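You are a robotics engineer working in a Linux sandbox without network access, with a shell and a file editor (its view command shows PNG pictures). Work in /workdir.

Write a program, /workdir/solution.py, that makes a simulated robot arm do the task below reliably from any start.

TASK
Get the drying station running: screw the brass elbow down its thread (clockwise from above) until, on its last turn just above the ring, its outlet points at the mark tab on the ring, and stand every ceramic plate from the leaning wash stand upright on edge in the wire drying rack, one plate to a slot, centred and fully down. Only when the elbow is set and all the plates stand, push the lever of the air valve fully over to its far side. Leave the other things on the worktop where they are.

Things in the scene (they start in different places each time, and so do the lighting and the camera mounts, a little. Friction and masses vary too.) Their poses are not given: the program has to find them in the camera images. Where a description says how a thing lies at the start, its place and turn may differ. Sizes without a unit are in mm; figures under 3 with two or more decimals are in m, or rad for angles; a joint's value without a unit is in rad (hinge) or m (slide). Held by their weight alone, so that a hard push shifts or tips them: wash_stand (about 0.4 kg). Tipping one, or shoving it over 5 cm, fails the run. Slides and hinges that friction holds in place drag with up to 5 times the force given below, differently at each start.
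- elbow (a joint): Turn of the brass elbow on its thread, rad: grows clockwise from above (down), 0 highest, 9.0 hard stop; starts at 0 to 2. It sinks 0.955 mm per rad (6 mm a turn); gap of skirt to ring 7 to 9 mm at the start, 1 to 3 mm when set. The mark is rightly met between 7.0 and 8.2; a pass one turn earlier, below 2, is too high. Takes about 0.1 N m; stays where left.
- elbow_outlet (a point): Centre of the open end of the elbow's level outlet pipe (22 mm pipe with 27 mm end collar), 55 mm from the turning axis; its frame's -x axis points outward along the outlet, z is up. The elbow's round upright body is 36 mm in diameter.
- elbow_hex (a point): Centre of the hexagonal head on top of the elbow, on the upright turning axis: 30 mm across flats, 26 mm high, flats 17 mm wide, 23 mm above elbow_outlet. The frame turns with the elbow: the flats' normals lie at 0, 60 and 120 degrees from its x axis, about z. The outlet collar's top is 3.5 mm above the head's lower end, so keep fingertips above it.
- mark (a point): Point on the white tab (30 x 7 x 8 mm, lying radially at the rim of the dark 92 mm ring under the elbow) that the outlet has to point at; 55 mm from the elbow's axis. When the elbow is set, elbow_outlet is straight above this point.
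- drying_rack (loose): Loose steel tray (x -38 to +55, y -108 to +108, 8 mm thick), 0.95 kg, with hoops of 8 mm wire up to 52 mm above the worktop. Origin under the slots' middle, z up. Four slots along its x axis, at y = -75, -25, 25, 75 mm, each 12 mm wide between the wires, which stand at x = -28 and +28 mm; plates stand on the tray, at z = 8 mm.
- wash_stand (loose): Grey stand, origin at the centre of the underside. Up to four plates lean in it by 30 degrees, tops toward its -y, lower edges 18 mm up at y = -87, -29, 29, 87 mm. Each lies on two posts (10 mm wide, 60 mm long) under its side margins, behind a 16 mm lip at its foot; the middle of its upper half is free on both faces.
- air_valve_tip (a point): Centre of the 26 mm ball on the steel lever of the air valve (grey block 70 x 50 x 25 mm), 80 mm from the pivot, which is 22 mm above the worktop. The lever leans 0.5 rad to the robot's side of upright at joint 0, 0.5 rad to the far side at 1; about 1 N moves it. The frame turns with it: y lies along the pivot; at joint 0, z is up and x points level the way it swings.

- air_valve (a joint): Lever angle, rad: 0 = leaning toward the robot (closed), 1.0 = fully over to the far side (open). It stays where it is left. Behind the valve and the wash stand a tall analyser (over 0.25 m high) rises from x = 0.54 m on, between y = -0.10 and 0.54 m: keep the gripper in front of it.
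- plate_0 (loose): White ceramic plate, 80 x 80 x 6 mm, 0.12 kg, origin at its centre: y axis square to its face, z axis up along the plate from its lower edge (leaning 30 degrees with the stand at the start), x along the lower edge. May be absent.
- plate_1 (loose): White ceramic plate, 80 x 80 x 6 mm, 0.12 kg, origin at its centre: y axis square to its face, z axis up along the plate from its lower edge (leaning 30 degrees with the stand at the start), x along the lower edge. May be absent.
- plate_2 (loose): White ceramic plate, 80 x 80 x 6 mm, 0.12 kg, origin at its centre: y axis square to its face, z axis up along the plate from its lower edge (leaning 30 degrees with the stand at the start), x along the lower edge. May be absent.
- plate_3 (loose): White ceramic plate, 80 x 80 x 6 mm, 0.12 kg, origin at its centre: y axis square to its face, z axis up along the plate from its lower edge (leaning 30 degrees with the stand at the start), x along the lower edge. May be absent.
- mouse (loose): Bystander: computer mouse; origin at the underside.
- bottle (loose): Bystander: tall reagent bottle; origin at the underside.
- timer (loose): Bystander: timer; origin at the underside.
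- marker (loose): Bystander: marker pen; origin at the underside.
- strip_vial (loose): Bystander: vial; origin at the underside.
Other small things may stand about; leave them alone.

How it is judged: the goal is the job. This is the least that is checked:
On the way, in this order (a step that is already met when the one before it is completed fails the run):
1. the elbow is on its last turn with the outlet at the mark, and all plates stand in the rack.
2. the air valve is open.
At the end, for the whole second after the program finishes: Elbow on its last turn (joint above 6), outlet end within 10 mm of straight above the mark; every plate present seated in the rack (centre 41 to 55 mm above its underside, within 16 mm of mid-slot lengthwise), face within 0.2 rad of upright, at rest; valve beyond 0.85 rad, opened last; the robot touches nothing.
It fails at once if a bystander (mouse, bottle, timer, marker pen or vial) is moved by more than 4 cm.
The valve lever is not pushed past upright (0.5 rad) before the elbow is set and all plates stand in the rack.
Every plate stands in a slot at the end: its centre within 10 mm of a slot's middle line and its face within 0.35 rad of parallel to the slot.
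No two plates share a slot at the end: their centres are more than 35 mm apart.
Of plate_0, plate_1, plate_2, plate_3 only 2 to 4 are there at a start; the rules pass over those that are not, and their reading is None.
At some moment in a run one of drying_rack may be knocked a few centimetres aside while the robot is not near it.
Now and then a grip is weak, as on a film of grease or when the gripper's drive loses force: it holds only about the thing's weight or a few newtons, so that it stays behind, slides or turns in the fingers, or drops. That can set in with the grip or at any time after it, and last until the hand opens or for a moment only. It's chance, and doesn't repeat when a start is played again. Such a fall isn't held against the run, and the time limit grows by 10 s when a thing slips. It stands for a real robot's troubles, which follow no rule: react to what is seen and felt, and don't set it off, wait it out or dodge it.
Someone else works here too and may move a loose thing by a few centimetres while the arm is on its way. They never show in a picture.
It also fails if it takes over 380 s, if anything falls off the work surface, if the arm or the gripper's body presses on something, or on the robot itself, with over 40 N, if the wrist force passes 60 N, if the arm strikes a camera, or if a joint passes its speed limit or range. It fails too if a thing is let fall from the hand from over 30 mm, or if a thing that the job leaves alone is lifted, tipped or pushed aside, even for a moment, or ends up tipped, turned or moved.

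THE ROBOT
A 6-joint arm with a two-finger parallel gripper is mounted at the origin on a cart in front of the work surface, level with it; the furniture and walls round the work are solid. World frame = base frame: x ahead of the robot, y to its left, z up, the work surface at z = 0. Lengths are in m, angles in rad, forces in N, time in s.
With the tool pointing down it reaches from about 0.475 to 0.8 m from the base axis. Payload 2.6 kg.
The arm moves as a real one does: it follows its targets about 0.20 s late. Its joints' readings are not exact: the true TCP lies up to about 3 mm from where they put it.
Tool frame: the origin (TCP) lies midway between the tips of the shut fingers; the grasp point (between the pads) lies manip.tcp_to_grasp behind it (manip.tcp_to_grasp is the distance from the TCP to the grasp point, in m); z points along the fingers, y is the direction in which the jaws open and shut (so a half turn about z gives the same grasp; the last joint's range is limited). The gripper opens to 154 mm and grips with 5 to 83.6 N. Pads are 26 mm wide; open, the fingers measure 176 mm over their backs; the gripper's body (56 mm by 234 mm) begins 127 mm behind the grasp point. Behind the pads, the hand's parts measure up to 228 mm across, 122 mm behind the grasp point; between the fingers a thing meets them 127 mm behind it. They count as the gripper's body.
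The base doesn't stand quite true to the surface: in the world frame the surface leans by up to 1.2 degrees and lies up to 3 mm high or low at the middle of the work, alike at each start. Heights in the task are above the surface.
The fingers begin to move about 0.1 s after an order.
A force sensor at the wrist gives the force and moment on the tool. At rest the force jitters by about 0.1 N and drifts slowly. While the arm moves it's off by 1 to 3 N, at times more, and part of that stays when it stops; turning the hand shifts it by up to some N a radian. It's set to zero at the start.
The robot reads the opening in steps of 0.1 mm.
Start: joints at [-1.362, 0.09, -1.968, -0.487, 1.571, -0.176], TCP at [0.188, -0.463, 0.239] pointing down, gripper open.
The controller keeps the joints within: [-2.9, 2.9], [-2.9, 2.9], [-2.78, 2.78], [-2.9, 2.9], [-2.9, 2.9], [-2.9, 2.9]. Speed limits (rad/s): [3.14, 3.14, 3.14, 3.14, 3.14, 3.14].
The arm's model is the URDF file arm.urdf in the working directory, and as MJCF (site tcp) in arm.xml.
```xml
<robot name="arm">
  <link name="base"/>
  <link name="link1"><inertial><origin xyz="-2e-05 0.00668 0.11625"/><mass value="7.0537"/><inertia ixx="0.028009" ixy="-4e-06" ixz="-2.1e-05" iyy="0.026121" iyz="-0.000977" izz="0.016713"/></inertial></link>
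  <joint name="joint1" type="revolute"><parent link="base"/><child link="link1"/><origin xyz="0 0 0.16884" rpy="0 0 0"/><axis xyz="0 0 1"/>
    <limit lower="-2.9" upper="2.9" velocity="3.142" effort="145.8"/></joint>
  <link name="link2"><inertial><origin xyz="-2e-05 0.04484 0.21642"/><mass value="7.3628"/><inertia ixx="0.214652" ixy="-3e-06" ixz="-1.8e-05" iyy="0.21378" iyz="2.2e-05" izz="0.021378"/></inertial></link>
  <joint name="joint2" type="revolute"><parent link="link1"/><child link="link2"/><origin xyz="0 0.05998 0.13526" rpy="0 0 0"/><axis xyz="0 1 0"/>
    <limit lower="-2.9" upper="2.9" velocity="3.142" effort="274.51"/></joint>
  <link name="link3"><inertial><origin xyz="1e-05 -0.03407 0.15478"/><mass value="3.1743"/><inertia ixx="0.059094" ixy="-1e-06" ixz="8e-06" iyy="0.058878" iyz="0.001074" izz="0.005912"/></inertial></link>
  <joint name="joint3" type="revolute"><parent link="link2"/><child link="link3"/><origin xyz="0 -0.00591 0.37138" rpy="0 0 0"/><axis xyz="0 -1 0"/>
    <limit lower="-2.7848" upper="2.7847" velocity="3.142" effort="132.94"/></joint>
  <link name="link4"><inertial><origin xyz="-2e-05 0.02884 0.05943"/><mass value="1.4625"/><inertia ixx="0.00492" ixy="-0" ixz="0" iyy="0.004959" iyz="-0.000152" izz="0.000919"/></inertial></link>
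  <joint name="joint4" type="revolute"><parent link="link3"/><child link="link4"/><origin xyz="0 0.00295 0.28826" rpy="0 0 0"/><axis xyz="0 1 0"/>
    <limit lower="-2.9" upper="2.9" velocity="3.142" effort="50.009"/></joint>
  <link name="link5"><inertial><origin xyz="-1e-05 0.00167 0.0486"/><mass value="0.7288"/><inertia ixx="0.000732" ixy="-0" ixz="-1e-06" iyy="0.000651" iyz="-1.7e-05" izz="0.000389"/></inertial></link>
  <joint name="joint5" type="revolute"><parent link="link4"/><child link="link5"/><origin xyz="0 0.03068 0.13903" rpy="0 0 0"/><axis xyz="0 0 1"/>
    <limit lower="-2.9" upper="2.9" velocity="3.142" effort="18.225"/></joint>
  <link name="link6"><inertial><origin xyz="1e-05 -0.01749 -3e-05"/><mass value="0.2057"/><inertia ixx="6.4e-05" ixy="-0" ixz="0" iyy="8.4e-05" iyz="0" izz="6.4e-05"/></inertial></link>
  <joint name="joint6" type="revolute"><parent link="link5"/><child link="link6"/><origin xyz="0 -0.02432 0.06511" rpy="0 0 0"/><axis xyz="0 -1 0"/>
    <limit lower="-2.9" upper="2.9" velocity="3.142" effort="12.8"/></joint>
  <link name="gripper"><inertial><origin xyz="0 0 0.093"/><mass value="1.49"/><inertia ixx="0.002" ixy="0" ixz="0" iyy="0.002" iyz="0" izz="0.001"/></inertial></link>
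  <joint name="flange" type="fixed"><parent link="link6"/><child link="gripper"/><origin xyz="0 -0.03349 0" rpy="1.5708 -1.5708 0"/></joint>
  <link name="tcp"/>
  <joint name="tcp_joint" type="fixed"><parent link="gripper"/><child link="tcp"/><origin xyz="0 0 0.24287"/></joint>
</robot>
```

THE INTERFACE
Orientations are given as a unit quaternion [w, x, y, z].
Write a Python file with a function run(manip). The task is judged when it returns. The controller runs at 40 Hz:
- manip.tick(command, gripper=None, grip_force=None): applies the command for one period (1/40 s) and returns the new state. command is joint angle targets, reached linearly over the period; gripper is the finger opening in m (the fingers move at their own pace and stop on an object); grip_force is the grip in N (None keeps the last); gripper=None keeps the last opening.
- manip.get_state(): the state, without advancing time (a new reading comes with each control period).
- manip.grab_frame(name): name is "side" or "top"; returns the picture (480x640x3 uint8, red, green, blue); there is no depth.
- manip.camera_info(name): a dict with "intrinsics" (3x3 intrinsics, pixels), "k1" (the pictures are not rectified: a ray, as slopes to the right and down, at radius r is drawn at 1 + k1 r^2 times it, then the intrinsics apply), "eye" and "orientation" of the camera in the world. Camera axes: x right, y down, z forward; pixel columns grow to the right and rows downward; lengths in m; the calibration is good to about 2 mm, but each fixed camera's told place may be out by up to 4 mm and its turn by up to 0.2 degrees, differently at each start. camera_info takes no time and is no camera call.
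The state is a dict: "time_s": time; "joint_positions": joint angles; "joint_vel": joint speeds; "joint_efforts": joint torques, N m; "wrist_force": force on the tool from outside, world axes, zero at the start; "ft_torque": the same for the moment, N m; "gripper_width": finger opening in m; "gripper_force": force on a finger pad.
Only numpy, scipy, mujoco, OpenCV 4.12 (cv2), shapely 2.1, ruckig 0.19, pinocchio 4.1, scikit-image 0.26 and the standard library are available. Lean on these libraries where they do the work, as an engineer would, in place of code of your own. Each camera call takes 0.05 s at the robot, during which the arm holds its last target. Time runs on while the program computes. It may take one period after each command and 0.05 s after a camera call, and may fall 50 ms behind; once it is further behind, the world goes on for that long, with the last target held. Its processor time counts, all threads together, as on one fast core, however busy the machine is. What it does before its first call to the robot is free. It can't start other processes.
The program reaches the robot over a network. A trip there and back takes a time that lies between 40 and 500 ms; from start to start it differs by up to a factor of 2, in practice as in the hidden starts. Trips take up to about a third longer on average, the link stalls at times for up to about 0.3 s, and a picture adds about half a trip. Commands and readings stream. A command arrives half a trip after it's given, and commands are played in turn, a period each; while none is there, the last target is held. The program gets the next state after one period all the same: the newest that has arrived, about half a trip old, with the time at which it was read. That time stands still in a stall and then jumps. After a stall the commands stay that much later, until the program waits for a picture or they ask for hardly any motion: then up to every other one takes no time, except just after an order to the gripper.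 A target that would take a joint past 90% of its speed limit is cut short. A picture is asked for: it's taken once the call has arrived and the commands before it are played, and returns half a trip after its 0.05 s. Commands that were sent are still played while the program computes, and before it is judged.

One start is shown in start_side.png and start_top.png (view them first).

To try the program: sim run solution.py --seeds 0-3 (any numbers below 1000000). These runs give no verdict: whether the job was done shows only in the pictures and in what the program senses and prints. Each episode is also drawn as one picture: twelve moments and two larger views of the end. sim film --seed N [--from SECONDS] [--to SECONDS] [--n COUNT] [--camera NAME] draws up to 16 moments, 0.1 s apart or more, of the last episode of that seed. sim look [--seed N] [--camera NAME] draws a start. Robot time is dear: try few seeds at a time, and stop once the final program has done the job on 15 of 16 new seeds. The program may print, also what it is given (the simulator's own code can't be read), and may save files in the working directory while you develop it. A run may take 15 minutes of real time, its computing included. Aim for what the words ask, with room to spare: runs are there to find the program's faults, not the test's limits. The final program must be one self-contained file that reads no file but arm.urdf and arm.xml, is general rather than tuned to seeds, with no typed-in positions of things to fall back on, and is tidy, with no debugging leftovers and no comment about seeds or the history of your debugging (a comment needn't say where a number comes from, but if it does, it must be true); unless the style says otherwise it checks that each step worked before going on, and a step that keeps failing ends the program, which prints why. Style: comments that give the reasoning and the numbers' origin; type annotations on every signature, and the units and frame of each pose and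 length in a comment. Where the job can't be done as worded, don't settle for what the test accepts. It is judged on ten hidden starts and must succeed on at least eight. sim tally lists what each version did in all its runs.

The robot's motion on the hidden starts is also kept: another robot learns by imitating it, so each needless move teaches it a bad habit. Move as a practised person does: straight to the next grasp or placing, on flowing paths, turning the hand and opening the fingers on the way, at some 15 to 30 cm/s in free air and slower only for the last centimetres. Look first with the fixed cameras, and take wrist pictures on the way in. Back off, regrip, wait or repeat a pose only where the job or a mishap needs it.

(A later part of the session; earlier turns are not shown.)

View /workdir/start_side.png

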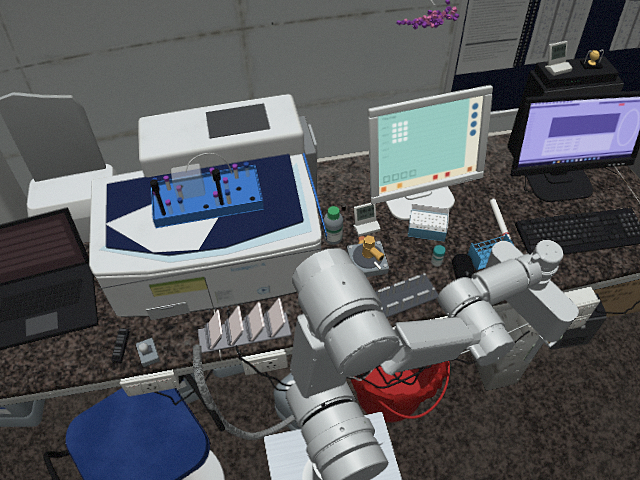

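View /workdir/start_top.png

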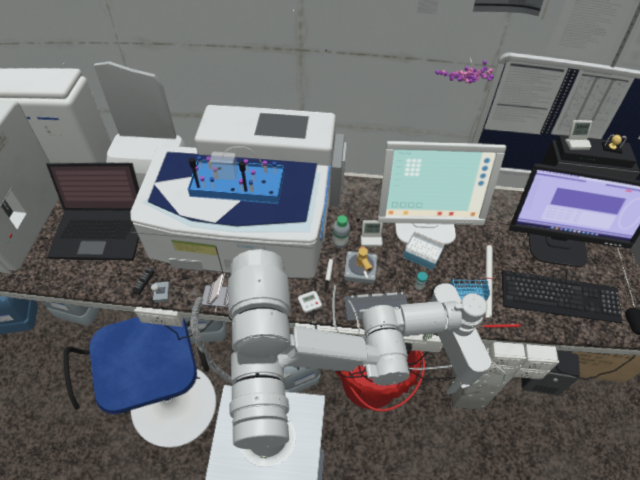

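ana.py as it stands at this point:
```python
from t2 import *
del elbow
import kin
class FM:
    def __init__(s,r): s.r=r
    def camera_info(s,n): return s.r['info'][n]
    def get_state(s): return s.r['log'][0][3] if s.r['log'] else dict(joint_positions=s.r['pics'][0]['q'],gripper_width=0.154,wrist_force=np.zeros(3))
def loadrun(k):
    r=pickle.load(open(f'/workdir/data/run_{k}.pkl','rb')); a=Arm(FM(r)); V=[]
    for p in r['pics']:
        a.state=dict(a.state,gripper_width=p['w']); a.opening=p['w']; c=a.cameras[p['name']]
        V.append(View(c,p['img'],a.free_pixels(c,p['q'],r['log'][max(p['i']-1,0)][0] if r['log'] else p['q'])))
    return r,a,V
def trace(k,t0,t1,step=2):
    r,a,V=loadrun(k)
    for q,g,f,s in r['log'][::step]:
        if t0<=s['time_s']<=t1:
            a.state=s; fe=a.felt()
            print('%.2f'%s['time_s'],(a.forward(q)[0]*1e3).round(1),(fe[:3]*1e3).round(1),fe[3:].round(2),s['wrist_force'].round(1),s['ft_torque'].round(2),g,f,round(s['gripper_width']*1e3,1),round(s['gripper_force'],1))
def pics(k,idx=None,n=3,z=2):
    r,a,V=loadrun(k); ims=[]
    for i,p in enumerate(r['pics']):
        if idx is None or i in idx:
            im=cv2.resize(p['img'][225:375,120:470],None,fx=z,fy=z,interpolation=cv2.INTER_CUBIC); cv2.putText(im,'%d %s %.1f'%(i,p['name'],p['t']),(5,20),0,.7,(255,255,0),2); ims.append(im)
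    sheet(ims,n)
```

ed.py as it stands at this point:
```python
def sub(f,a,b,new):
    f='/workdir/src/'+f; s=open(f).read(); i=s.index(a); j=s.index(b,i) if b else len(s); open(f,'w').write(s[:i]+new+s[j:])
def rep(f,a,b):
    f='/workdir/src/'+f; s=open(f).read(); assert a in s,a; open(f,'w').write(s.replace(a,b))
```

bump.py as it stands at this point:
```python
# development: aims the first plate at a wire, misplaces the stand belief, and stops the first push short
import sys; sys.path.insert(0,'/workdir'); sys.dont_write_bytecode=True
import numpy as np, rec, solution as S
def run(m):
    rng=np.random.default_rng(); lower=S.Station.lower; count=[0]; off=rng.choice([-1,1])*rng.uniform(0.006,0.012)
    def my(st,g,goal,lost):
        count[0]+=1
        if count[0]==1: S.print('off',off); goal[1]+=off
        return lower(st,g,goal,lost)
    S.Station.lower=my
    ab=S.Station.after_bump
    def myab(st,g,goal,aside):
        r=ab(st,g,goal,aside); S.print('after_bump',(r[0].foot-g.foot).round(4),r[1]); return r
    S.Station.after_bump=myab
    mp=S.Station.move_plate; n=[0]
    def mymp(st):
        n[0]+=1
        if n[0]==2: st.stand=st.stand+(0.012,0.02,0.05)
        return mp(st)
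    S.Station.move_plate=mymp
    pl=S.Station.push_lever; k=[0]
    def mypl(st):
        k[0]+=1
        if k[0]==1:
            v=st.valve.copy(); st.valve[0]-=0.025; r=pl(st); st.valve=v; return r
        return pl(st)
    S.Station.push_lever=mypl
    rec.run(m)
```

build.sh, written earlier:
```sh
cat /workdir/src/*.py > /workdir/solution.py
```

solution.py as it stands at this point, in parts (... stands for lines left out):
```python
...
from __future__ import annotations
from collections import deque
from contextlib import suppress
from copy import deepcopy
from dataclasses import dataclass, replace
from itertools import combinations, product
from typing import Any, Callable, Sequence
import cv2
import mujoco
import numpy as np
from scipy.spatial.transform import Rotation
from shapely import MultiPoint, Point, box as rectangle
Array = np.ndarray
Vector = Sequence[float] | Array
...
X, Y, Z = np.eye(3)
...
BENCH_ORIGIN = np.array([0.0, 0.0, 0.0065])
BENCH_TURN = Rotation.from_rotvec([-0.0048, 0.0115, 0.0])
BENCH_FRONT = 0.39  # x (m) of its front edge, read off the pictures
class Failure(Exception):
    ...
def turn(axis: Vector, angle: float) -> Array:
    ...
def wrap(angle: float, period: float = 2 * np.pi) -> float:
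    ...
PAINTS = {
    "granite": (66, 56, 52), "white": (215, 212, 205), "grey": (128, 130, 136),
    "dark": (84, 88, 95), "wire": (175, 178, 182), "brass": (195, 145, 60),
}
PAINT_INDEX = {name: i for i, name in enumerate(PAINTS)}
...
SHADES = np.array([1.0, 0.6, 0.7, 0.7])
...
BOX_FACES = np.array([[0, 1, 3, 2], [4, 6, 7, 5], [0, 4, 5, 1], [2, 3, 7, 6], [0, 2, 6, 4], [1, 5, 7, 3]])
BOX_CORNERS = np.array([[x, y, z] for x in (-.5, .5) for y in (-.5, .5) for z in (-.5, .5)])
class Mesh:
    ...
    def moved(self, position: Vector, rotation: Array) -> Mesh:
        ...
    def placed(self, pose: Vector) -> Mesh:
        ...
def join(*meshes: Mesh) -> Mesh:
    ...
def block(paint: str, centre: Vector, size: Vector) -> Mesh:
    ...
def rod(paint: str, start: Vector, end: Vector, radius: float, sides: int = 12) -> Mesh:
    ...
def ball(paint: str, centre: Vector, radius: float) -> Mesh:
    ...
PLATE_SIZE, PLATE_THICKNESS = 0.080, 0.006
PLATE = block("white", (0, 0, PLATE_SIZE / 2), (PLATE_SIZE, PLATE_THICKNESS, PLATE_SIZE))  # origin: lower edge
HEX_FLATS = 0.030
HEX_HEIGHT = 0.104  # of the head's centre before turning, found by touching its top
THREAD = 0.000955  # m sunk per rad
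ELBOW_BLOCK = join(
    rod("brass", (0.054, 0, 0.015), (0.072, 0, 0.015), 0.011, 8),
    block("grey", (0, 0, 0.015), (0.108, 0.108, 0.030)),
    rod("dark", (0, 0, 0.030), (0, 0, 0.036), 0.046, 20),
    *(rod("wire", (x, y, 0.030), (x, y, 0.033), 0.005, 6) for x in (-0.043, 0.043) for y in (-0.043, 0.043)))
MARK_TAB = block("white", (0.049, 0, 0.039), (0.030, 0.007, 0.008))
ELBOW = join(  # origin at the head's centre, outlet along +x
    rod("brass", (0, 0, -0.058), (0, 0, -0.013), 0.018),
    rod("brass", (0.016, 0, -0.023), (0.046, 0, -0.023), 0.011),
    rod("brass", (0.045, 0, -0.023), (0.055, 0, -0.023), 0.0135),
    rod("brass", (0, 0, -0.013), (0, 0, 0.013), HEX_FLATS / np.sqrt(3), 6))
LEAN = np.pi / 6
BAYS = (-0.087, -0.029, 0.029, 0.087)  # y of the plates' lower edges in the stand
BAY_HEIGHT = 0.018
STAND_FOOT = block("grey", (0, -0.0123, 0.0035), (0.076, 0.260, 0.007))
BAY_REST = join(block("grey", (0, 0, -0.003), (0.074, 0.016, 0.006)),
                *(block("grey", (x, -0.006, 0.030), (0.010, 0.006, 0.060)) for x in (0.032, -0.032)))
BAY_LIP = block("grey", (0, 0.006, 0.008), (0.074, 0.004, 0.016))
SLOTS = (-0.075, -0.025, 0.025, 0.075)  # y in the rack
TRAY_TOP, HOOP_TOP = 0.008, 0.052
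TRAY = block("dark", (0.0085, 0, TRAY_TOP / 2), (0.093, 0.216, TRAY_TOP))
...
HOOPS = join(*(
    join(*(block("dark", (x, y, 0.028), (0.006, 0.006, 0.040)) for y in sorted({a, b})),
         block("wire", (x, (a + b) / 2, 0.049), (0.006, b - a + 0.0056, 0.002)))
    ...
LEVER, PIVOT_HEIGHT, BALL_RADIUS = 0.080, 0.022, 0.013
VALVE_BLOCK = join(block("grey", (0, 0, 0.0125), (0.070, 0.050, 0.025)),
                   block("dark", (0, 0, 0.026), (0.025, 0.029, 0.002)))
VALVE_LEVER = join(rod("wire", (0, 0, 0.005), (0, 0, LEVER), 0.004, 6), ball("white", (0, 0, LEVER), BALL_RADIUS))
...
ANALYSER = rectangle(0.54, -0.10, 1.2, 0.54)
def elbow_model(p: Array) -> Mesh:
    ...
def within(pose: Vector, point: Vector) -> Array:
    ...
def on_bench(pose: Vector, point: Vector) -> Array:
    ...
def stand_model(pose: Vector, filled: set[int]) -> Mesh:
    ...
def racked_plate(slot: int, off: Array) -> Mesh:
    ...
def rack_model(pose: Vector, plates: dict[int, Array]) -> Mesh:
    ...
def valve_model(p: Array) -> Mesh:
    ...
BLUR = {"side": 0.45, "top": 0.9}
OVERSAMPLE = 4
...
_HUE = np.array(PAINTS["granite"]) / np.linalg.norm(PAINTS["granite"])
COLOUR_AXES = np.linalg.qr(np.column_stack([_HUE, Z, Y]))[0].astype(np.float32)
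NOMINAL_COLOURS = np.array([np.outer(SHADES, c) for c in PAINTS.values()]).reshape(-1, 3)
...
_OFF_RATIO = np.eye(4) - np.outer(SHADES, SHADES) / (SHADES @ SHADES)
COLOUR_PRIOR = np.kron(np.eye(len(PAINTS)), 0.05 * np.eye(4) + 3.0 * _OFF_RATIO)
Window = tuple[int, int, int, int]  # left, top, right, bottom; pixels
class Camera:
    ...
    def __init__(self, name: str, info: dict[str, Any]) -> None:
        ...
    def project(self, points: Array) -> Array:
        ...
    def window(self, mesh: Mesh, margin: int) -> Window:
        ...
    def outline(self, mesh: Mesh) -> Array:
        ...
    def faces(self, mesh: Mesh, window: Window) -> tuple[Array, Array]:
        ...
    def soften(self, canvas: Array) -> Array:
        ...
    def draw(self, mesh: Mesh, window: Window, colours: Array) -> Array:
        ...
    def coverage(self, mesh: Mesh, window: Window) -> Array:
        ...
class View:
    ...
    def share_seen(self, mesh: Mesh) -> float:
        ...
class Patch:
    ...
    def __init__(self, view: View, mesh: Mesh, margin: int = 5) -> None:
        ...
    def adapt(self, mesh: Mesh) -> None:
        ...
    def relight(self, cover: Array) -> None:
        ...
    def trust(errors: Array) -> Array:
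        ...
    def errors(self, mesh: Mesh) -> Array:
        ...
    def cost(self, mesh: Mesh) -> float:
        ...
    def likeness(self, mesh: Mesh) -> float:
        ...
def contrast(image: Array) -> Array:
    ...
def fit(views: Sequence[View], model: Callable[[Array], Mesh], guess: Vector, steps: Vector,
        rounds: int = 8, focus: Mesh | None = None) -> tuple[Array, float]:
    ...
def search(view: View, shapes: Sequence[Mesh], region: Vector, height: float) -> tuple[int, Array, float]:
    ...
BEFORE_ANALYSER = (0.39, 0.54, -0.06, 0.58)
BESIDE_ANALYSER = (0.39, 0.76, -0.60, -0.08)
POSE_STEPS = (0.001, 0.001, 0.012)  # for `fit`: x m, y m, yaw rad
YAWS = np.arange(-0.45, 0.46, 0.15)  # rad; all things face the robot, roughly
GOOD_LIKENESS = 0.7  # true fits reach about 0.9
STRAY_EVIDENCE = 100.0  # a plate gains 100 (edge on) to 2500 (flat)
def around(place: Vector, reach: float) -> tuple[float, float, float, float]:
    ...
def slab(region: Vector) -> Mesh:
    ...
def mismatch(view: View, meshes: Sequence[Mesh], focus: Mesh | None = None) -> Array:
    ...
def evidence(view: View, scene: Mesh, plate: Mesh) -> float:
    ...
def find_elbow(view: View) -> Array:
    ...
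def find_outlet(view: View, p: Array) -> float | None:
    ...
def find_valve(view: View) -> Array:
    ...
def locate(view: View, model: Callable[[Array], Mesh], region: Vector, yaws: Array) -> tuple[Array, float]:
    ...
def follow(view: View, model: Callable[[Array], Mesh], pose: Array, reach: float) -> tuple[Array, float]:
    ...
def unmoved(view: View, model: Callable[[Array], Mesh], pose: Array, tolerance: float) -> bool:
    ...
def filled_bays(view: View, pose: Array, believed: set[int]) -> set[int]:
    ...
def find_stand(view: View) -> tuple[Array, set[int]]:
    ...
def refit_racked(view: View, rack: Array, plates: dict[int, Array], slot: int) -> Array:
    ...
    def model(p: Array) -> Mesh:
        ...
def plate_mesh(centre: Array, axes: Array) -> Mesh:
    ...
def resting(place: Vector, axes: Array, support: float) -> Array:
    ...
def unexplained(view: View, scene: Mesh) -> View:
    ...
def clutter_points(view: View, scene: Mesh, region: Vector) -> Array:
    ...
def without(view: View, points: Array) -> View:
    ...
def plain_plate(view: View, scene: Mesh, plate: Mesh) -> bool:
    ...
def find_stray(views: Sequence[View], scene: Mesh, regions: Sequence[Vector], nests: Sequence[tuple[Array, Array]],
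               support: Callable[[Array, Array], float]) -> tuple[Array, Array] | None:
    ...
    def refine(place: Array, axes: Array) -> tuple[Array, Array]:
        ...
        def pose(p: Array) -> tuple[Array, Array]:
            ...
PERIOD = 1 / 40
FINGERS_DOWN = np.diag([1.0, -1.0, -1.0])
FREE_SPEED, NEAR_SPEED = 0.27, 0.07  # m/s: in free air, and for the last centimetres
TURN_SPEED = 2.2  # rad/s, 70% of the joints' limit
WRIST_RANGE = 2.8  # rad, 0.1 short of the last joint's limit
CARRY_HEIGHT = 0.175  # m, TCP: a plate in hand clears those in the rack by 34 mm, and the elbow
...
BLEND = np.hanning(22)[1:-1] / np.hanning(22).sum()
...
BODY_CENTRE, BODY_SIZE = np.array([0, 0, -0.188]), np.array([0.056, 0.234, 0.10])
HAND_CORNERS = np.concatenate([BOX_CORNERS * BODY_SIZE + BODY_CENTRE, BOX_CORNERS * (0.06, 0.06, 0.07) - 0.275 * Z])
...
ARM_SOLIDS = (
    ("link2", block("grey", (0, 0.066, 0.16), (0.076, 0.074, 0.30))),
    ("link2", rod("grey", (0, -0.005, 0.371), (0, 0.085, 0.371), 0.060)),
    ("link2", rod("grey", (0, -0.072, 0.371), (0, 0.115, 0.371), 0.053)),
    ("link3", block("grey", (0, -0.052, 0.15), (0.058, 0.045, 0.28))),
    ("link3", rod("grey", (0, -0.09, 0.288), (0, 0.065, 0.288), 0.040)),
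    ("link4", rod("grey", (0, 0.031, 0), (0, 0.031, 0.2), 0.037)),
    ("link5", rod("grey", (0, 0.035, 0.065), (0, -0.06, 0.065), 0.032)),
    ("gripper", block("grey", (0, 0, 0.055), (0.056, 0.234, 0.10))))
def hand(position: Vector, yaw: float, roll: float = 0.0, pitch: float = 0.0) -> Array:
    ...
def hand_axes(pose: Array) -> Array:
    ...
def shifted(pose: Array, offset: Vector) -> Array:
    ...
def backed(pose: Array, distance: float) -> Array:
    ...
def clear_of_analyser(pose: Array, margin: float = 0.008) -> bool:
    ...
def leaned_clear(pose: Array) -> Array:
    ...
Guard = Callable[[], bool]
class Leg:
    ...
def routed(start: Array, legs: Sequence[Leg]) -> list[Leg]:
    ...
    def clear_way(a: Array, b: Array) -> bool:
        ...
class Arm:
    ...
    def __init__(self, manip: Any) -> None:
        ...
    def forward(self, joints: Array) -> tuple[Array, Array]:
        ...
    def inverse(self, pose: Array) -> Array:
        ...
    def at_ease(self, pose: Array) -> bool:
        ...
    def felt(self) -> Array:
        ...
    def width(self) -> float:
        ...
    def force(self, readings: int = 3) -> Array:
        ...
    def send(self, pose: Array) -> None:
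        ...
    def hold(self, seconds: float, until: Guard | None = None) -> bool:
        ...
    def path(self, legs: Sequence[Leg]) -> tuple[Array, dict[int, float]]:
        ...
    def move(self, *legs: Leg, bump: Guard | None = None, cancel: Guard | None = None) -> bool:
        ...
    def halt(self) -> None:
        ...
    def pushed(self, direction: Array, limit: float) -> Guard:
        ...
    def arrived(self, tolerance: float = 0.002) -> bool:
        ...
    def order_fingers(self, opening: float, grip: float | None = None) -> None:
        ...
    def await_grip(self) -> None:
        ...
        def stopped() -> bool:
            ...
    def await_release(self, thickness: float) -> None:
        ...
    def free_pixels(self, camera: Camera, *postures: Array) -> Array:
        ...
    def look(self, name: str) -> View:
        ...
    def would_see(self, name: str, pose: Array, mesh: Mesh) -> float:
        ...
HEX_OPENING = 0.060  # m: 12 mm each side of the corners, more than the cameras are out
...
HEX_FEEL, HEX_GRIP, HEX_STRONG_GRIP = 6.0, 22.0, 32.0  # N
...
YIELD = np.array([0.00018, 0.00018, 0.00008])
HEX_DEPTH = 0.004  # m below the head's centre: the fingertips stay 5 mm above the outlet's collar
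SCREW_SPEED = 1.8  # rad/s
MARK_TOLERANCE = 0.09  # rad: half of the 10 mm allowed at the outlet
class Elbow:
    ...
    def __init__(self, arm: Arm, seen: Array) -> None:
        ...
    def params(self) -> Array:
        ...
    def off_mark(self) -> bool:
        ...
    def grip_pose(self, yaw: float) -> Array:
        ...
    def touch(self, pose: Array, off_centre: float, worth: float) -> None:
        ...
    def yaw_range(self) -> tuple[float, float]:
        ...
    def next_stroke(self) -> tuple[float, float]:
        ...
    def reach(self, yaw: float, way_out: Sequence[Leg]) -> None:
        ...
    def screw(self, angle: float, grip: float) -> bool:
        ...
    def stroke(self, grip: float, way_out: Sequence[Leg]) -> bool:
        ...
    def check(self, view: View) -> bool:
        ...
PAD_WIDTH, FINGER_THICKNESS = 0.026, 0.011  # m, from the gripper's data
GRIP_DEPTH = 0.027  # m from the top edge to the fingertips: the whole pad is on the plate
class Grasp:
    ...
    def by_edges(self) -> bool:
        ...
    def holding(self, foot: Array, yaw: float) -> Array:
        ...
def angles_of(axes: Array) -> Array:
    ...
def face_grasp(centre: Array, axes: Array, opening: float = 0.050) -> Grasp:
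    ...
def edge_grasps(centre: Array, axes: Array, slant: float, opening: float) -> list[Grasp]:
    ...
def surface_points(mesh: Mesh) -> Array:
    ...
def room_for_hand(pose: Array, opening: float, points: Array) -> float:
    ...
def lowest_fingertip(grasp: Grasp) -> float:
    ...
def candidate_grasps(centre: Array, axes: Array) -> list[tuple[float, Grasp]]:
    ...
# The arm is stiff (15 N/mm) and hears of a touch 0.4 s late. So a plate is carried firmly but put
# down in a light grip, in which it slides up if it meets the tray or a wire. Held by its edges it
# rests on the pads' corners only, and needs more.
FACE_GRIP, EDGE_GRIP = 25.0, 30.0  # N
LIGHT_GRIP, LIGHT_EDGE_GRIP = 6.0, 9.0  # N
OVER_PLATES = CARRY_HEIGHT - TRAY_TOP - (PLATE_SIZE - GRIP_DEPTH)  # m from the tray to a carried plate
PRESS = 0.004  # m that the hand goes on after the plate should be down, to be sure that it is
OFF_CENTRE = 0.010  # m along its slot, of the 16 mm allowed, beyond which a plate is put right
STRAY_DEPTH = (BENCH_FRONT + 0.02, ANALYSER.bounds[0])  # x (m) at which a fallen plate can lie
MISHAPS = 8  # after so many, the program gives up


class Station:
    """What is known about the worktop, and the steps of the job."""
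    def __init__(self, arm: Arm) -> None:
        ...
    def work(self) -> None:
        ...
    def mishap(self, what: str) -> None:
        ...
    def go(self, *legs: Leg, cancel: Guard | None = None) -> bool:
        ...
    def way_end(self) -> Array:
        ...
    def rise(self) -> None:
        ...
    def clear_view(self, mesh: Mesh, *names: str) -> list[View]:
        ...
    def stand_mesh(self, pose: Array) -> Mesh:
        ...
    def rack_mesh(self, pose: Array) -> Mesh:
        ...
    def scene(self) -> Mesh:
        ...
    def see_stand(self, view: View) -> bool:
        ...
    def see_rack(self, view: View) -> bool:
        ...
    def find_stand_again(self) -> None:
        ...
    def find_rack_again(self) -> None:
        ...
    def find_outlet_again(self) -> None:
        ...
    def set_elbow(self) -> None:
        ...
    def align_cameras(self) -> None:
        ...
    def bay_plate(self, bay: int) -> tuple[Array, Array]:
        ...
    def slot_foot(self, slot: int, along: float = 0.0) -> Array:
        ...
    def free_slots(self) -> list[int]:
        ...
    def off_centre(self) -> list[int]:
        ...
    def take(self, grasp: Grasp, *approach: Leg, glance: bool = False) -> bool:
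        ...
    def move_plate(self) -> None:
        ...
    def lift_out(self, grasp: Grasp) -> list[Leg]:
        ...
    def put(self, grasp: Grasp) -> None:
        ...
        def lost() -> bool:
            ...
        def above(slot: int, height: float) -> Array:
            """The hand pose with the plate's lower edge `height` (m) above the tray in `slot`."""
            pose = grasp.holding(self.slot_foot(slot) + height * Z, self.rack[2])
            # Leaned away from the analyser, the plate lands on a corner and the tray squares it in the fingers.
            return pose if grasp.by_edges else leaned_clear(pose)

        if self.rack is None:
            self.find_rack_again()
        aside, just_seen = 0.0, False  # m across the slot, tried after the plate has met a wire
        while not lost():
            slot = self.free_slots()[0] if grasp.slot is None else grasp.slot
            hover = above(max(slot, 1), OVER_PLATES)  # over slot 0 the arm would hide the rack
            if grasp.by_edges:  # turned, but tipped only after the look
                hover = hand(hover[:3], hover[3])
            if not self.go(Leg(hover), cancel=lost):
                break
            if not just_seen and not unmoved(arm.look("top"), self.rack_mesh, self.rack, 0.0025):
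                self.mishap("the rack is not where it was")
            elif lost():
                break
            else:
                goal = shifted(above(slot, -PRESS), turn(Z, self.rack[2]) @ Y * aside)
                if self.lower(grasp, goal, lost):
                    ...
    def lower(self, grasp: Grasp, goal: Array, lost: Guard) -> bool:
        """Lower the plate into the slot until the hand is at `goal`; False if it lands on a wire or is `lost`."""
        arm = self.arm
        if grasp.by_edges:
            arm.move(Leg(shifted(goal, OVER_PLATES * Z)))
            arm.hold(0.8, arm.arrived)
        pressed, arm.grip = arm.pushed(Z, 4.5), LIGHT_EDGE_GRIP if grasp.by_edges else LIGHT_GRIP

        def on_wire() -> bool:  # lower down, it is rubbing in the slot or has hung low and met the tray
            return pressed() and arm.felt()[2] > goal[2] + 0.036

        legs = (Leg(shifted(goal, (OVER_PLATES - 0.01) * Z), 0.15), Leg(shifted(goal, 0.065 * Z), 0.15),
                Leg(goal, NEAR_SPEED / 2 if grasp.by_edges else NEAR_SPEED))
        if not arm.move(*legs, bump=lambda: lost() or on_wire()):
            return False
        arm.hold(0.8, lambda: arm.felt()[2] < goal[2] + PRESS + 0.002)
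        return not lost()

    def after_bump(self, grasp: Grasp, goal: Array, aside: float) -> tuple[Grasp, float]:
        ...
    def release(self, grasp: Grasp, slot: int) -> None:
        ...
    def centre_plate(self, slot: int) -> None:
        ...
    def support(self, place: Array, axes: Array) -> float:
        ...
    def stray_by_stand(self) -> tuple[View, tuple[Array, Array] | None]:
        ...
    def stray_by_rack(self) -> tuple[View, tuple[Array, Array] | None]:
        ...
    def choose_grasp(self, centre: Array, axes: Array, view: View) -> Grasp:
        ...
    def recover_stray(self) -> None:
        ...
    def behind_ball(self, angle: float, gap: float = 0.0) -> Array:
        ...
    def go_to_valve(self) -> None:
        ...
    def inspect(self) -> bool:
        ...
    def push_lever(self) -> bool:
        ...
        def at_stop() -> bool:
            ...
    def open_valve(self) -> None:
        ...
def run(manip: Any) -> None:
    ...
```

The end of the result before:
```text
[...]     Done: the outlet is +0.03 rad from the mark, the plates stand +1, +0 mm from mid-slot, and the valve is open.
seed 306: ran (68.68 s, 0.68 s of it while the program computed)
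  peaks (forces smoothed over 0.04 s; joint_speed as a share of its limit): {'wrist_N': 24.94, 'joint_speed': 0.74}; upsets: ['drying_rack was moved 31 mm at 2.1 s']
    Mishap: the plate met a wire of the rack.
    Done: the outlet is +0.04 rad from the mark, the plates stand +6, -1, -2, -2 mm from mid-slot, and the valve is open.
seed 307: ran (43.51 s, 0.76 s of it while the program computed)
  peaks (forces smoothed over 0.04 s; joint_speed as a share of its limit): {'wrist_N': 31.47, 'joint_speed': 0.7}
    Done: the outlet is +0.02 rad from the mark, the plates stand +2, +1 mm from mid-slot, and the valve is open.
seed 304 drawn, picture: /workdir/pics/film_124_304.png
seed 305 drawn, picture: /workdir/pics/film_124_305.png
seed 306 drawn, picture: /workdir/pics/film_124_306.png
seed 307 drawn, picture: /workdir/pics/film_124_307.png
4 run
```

```bash
cd /workdir && sim run rec.py --seeds 304,306 | cut -c1-200 | grep -vE "drawn|follow .'side"
```

```text
seed 304: ran (73.53 s, 1.48 s of it while the program computed)
  peaks (forces smoothed over 0.04 s; joint_speed as a share of its limit): {'wrist_N': 24.42, 'joint_speed': 0.72}
  printed:
    17.5     unmoved ('side', True, 0.52)
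    21.4     unmoved ('top', True, 0.82)
    26.2     unmoved ('side', True, 0.45)
    27.7     follow ('top', 0.92, [0.2, -1.6, -3.4])
    27.7     refit_racked (3, [5.0, -1.0, 2.0, 13.4])
    30.5     unmoved ('top', True, 0.59)
    35.3     unmoved ('side', True, 0.36)
    36.8     follow ('top', 0.93, [-0.1, -0.2, 2.7])
    36.8     refit_racked (2, [0.4, -1.8, 0.6, 8.7])
    38.2 Mishap: the plate slipped out of the fingers.
    41.7 Found a stray plate at [0.462 0.179 0.056], 1.13 rad from flat.
    50.7     unmoved ('top', True, 0.45)
    56.0     unmoved ('side', True, 0.23)
    57.6     follow ('top', 0.93, [0.3, -0.1, 0.1])
    57.6     refit_racked (1, [3.7, -2.6, -7.2, -2.2])
    61.0     unmoved ('top', True, 0.41)
    67.6     follow ('top', 0.93, [0.1, -0.3, 8.3])
    67.6     refit_racked (0, [-1.4, -2.3, -1.3, 2.1])
    67.6     refit_racked (1, [4.6, -3.4, -16.5, -7.6])
    67.6     refit_racked (2, [0.6, -2.3, -1.6, -1.8])
    67.7     refit_racked (3, [6.0, -1.9, -5.9, 14.8])
    72.0     follow ('top', 0.94, [-0.1, 0.3, -1.2])
    72.0 Done: the outlet is +0.04 rad from the mark, the plates stand +6, +1, +5, -1 mm from mid-slot, and the valve is open.
    data/run_0.36485.pkl
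seed 306: ran (65.15 s, 0.95 s of it while the program computed)
  peaks (forces smoothed over 0.04 s; joint_speed as a share of its limit): {'wrist_N': 24.29, 'joint_speed': 0.74}; upsets: ['drying_rack was moved 31 mm at 2.3 s']
  printed:
    19.1     unmoved ('side', True, 0.35)
    23.2     unmoved ('top', True, 0.84)
    27.9     unmoved ('side', True, 0.24)
    29.5     follow ('top', 0.92, [-0.1, -1.2, -0.9])
    29.6     refit_racked (3, [4.5, 0.6, 27.2, 2.4])
    32.2     unmoved ('top', True, 0.59)
    37.1     unmoved ('side', True, 0.15)
    38.8     follow ('top', 0.94, [-0.1, -0.3, 1.1])
    38.8     refit_racked (2, [-0.2, -1.1, 7.8, 0.9])
    41.9     unmoved ('top', True, 0.4)
    47.4     unmoved ('side', True, 0.08)
    49.0     follow ('top', 0.94, [-0.1, -0.1, 0.3])
    49.0     refit_racked (1, [-1.0, -2.1, -3.8, -2.4])
    52.4     unmoved ('top', True, 0.39)
    59.1     follow ('top', 0.94, [0.2, -0.6, 8.2])
    59.1     refit_racked (0, [-2.5, -2.3, -3.3, -3.2])
    59.1     refit_racked (1, [-1.8, -2.4, -9.7, -1.9])
    59.2     refit_racked (2, [0.2, -0.7, 15.0, 6.1])
    59.2     refit_racked (3, [5.2, 1.0, 28.7, 7.9])
    63.7     follow ('top', 0.95, [0.0, 0.1, -0.6])
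    63.7 Done: the outlet is +0.03 rad from the mark, the plates stand +5, +0, -2, -2 mm from mid-slot, and the valve is open.
    data/run_0.39122.pkl
2 run
```

```bash
cd /workdir && cat > t13.py <<'E'
from ana import *
import sys
for k in sys.argv[1:]:
    r,a,V=loadrun(k); L=r['log']; out=[]
    for i in range(1,len(L)):
        if L[i][2]==6.0 and L[i-1][2]==25.0:
            rest=np.mean([s['wrist_force'] for *_,s in L[i-8:i]],0); j=i; rows=[]
            while j<len(L) and L[j][1]==0.0:
                a.state=L[j][3]; rows.append([*a.felt()[:3],*(L[j][3]['wrist_force']-rest),a.forward(L[j][0])[0][1]]); j+=1
            R=np.array(rows); 
            if len(R)<10: continue
            z=R[:,2]; free=z>0.112; wire=(z<=0.112)&(z>0.093); low=(z<=0.093)&(z>0.066)
            if not (free.any() and wire.any() and low.any()): continue
            out.append('y%.0f freeFz %.1f wireFz %.1f Fy %.1f lowFy %.1f dy %.1f %.1f|'%(R[-1,1]*1e3,R[free,5].max(),R[wire,5].max(),R[wire,4].mean()-R[free,4][-5:].mean(),R[low,4].mean()-R[free,4][-5:].mean(),(R[free,1][-1]-R[-1,6])*1e3,(R[-1,1]-R[-1,6])*1e3))
    print(k,*out,sep='\n   ')
E
python t13.py 0.36485 0.39122 0.37314 0.36539 0.36839 0.38327 0.36723 0.39029 0.38881 0.36818
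```

```text
0.36485
   y-205 freeFz 4.3 wireFz 1.9 Fy 0.2 lowFy 0.3 dy -1.3 -0.1|
   y-256 freeFz 2.3 wireFz 0.2 Fy -0.1 lowFy -0.0 dy -1.5 0.0|
   y-308 freeFz 0.4 wireFz -1.1 Fy -0.0 lowFy -0.6 dy -1.4 -1.5|
   y-356 freeFz 1.4 wireFz 0.4 Fy 0.5 lowFy 0.2 dy -2.3 0.4|
0.39122
   y-252 freeFz 2.3 wireFz 0.4 Fy -0.2 lowFy -0.4 dy -1.6 -0.1|
   y-302 freeFz 2.2 wireFz 0.6 Fy 0.2 lowFy -0.0 dy -1.8 0.0|
   y-351 freeFz 1.9 wireFz 0.4 Fy -0.2 lowFy 0.3 dy -1.7 0.1|
   y-400 freeFz 0.9 wireFz -0.1 Fy 0.8 lowFy 0.3 dy -2.6 0.2|
0.37314
   y-283 freeFz 2.9 wireFz 2.1 Fy -0.6 lowFy -1.4 dy -1.4 -0.6|
   y-331 freeFz 3.4 wireFz 1.6 Fy 0.9 lowFy 0.5 dy -1.8 0.1|
   y-383 freeFz 3.0 wireFz 0.7 Fy 1.0 lowFy 0.1 dy -1.4 0.1|
   y-433 freeFz 2.3 wireFz -0.1 Fy 0.0 lowFy -0.0 dy -2.3 0.1|
0.36539
   y-197 freeFz 1.2 wireFz 0.1 Fy 0.1 lowFy 0.5 dy -0.1 -0.4|
   y-250 freeFz 2.4 wireFz 0.7 Fy 0.6 lowFy -0.0 dy -1.9 -1.7|
   y-299 freeFz 2.8 wireFz 1.7 Fy -0.4 lowFy -0.2 dy -1.9 -0.0|
0.36839
   y-243 freeFz 1.2 wireFz 0.2 Fy 0.2 lowFy 0.6 dy -1.7 -0.1|
   y-293 freeFz 1.7 wireFz -0.4 Fy -0.7 lowFy -0.0 dy -0.2 -0.1|
0.38327
   y-241 freeFz 2.3 wireFz 1.9 Fy -0.0 lowFy 0.1 dy 0.2 -0.0|
   y-293 freeFz 2.6 wireFz 1.0 Fy 0.5 lowFy -0.6 dy -1.6 -1.0|
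0.36723
   y-218 freeFz 2.4 wireFz 1.3 Fy -0.2 lowFy -0.5 dy -1.3 -0.4|
   y-268 freeFz 3.5 wireFz 1.7 Fy 0.5 lowFy 0.6 dy -0.3 0.1|
   y-321 freeFz 4.0 wireFz 1.6 Fy 0.0 lowFy 0.2 dy -1.5 -1.9|
   y-368 freeFz 1.0 wireFz 0.1 Fy 0.7 lowFy 0.7 dy -2.6 0.4|
0.39029
   y-277 freeFz 2.2 wireFz -0.9 Fy 0.5 lowFy 0.5 dy -1.7 -0.1|
   y-329 freeFz 3.7 wireFz 1.6 Fy 0.4 lowFy 0.5 dy -1.6 0.1|
   y-380 freeFz 0.7 wireFz 0.6 Fy -0.2 lowFy 0.3 dy -1.2 -0.6|
0.38881
   y-240 freeFz 2.8 wireFz 1.6 Fy 0.8 lowFy 1.0 dy -1.5 0.1|
   y-293 freeFz 3.5 wireFz 1.6 Fy -0.6 lowFy -0.4 dy -1.1 -2.7|
   y-341 freeFz 2.8 wireFz 1.1 Fy 0.2 lowFy -0.3 dy -0.8 0.1|
   y-394 freeFz 0.9 wireFz 0.0 Fy 0.5 lowFy 0.7 dy -2.5 -2.8|
0.36818
   y-258 freeFz 2.7 wireFz 0.4 Fy -0.3 lowFy 0.1 dy 0.5 0.1|
   y-312 freeFz 3.1 wireFz 2.0 Fy 1.2 lowFy 0.4 dy -1.7 -2.2|
   y-361 freeFz 2.1 wireFz 0.1 Fy 0.4 lowFy 0.3 dy -1.6 -0.3|
```

```bash
cd /workdir && python - <<'E'
from ed import *
rep('i_job.py','''        pressed, arm.grip = arm.pushed(Z, 4.5), LIGHT_EDGE_GRIP if grasp.by_edges else LIGHT_GRIP

        def on_wire() -> bool:  # lower down, it is rubbing in the slot or has hung low and met the tray
            return pressed() and arm.felt()[2] > goal[2] + 0.036
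''','''        arm.grip = LIGHT_EDGE_GRIP if grasp.by_edges else LIGHT_GRIP
        touched, pressed = arm.pushed(Z, 4.5), arm.pushed(Z, 7.0)

        def on_wire() -> bool:
            """A plate meets the wires 48 mm above the goal, or sooner if it has slid down in the fingers."""
            height = arm.felt()[2] - goal[2]
            # Higher up, the brisk motion alone reads as up to 4.5 N. Lower down, the plate is in the slot.
            return pressed() if height > 0.055 else height > 0.036 and touched()
''')
rep('i_job.py','''turn(Z, self.rack[2]) @ Y * aside)
''','''turn(Z, self.rack[2]) @ Y * (aside + OVERSHOOT))
''')
rep('i_job.py','''OFF_CENTRE =''','''# Coming from the stand, the readings show the hand 1.6 mm past the slot's middle as the plate enters,
# and on it at the end. Aiming this much (m) short shares that out.
OVERSHOOT = 0.001
OFF_CENTRE =''')
E
sh build.sh; awk 'length>120' solution.py; sim run bump.py --seeds 26 | cut -c1-200 | grep -vE "drawn|follow|unmoved.*True"
```

```text
seed 26: ran (86.08 s, 1.18 s of it while the program computed)
  peaks (forces smoothed over 0.04 s; joint_speed as a share of its limit): {'wrist_N': 21.7, 'joint_speed': 0.7}; upsets: ['drying_rack knocked at 17.9 s']
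  printed:
    22.1 off 0.009513334625261605
    23.6 Mishap: the plate met a wire of the rack.
    24.2 after_bump [0.     0.     0.0235] 0.004
    25.8 The rack has moved by 10 mm.
    32.1     unmoved ('side', False, 0.54)
    32.1 Mishap: the wash stand is not where it was.
    39.2     refit_racked (3, [0.3, 0.5, -4.2, 2.3])
    49.8     refit_racked (2, [0.8, -0.0, 6.3, 10.6])
    61.3     refit_racked (1, [-0.5, -0.2, 8.1, 5.7])
    72.5     refit_racked (0, [-0.9, 0.5, 11.4, 5.0])
    72.5     refit_racked (1, [-0.0, -0.1, 10.3, 11.2])
    72.5     refit_racked (2, [1.7, 0.2, 6.4, 17.9])
    72.5     refit_racked (3, [0.3, 1.3, -0.3, 8.3])
    78.3 Mishap: the lever's stop was not felt where it should be.
    84.7 Done: the outlet is +0.02 rad from the mark, the plates stand +0, +2, -0, -1 mm from mid-slot, and the valve is open.
    data/run_0.38495.pkl
1 run
```

```bash
cd /workdir && md5sum solution.py && sim run solution.py --seeds 400-403 | cut -c1-220 | grep -v "printed:"
```

```bash
cd /workdir && sim run solution.py --seeds 404-407 | cut -c1-220 | grep -v "printed:"
```

```text
8e0e4ce9ce314216b27f13eda7d83cd5  solution.py
seed 400: ran (53.41 s, 0.82 s of it while the program computed)
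  peaks (forces smoothed over 0.04 s; joint_speed as a share of its limit): {'wrist_N': 38.21, 'joint_speed': 0.7}; upsets: ['drying_rack knocked at 34.1 s']
    The rack has moved by 30 mm.
    Done: the outlet is +0.02 rad from the mark, the plates stand +4, -1, -1 mm from mid-slot, and the valve is open.
seed 401: ran (53.98 s, 0.57 s of it while the program computed)
  peaks (forces smoothed over 0.04 s; joint_speed as a share of its limit): {'wrist_N': 22.11, 'joint_speed': 0.7}; upsets: ['drying_rack was moved 19 mm at 2.5 s']
    Done: the outlet is +0.03 rad from the mark, the plates stand +6, -0, -1 mm from mid-slot, and the valve is open.
seed 402: ran (63.55 s, 1.02 s of it while the program computed)
  peaks (forces smoothed over 0.04 s; joint_speed as a share of its limit): {'wrist_N': 27.34, 'joint_speed': 0.72}; upsets: ['drying_rack was moved 20 mm at 2.1 s']
    Done: the outlet is -0.00 rad from the mark, the plates stand +4, -0, -1, -3 mm from mid-slot, and the valve is open.
seed 403: ran (62.56 s, 0.72 s of it while the program computed)
  peaks (forces smoothed over 0.04 s; joint_speed as a share of its limit): {'wrist_N': 31.6, 'joint_speed': 0.72}; upsets: ['drying_rack was moved 28 mm at 2.0 s', 'drying_rack knocked at 24.5 s']
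    The rack has moved by 20 mm.
    Done: the outlet is +0.02 rad from the mark, the plates stand +8, +5, +1, +3 mm from mid-slot, and the valve is open.
seed 400 drawn, picture: /workdir/pics/film_131_400.png
seed 401 drawn, picture: /workdir/pics/film_131_401.png
seed 402 drawn, picture: /workdir/pics/film_131_402.png
seed 403 drawn, picture: /workdir/pics/film_131_403.png
4 run
```

```text
seed 404: ran (66.71 s, 1.32 s of it while the program computed)
  peaks (forces smoothed over 0.04 s; joint_speed as a share of its limit): {'wrist_N': 25.96, 'joint_speed': 0.72}; upsets: ['drying_rack was moved 27 mm at 2.8 s', 'drying_rack knocked at 46.9 s']
    The rack has moved by 12 mm.
    Done: the outlet is +0.03 rad from the mark, the plates stand +7, +1, -1, -3 mm from mid-slot, and the valve is open.
seed 405: ran (68.28 s, 1.18 s of it while the program computed)
  peaks (forces smoothed over 0.04 s; joint_speed as a share of its limit): {'wrist_N': 34.91, 'joint_speed': 0.7}; upsets: ['drying_rack knocked at 47.5 s']
    The rack has moved by 20 mm.
    Done: the outlet is +0.02 rad from the mark, the plates stand +6, -3, -1, -1 mm from mid-slot, and the valve is open.
seed 406: ran (66.57 s, 0.96 s of it while the program computed)
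  peaks (forces smoothed over 0.04 s; joint_speed as a share of its limit): {'wrist_N': 24.41, 'joint_speed': 0.7}; upsets: ['drying_rack knocked at 30.4 s']
    Mishap: the rack is not where it was.
    The rack has moved by 32 mm.
    Mishap: a plate stands +20 mm from the middle of its slot.
    Mishap: a plate stands -13 mm from the middle of its slot.
    Done: the outlet is +0.01 rad from the mark, the plates stand +3, -1, -2 mm from mid-slot, and the valve is open.
seed 407: ran (67.55 s, 1.16 s of it while the program computed)
  peaks (forces smoothed over 0.04 s; joint_speed as a share of its limit): {'wrist_N': 22.35, 'joint_speed': 0.7}; upsets: ['drying_rack knocked at 29.2 s']
    Mishap: the rack is not where it was.
    The rack has moved by 30 mm.
    Done: the outlet is +0.02 rad from the mark, the plates stand +5, -1, -1, -2 mm from mid-slot, and the valve is open.
seed 404 drawn, picture: /workdir/pics/film_135_404.png
seed 405 drawn, picture: /workdir/pics/film_135_405.png
seed 406 drawn, picture: /workdir/pics/film_135_406.png
seed 407 drawn, picture: /workdir/pics/film_135_407.png
4 run
```

```bash
cd /workdir && sim run rec.py --seeds 406 | cut -c1-200 | grep -vE "drawn|follow .'side" | tee /tmp/o.txt; k=$(grep -o "run_0.[0-9]*" /tmp/o.txt); cp data/$k.pkl data/run_s406.pkl; python - <<'E'
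from ana import *
r,a,V=loadrun('s406'); idx=[i for i,p in enumerate(r['pics']) if p['name']=='top']; print([(i,round(r['pics'][i]['t'],1)) for i in idx])
ims=[]
for i in idx[1:]:
    v=V[i]; im=(v.image*(0.75+0.25*v.free[...,None])).astype(np.uint8)[250:330,295:410]
    im=cv2.resize(im,None,fx=5,fy=5,interpolation=cv2.INTER_CUBIC); cv2.putText(im,'%d %.1f'%(i,r['pics'][i]['t']),(5,20),0,.7,(255,255,0),2); ims.append(im)
sheet(ims,3)
E
```

View /tmp/a.png

```text
seed 406: ran (66.5 s, 1.06 s of it while the program computed)
  peaks (forces smoothed over 0.04 s; joint_speed as a share of its limit): {'wrist_N': 24.28, 'joint_speed': 0.7}; upsets: ['drying_rack knocked at 30.4 s']
  printed:
    17.2     unmoved ('side', True, 0.38)
    21.6     unmoved ('top', True, 0.78)
    26.5     unmoved ('side', True, 0.3)
    28.1     follow ('top', 0.94, [0.1, -0.7, -2.4])
    28.1     refit_racked (3, [6.4, -0.3, 5.8, 3.1])
    31.4     unmoved ('top', False, 0.54)
    31.4 Mishap: the rack is not where it was.
    32.9     follow ('top', 0.9, [-9.9, 30.1, -9.5])
    32.9     refit_racked (3, [18.8, -0.1, -80.7, 81.3])
    33.0 The rack has moved by 32 mm.
    36.1 Mishap: a plate stands +19 mm from the middle of its slot.
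    44.5     unmoved ('side', True, 0.2)
    46.0     follow ('top', 0.92, [0.2, -1.1, 1.4])
    46.0     refit_racked (2, [-1.1, 0.7, 13.4, -0.1])
    46.0     refit_racked (3, [-10.9, 0.3, 8.2, -3.3])
    49.6     unmoved ('top', True, 0.42)
    51.7 Mishap: a plate stands -11 mm from the middle of its slot.
    60.8     follow ('top', 0.94, [0.3, -0.7, -1.1])
    60.8     refit_racked (1, [-1.9, 0.5, 13.6, -1.0])
    60.8     refit_racked (2, [-0.5, 1.0, 8.3, -0.5])
    60.9     refit_racked (3, [2.0, -0.7, 7.3, 1.2])
    65.0     follow ('top', 0.94, [-0.2, 0.1, 1.5])
    65.0 Done: the outlet is +0.01 rad from the mark, the plates stand +2, -0, -2 mm from mid-slot, and the valve is open.
    data/run_0.39373.pkl
1 run
[(0, 0.2), (4, 18.8), (5, 21.6), (8, 28.1), (9, 31.4), (10, 32.8), (14, 46.0), (15, 49.6), (18, 60.8), (19, 65.0)]
```

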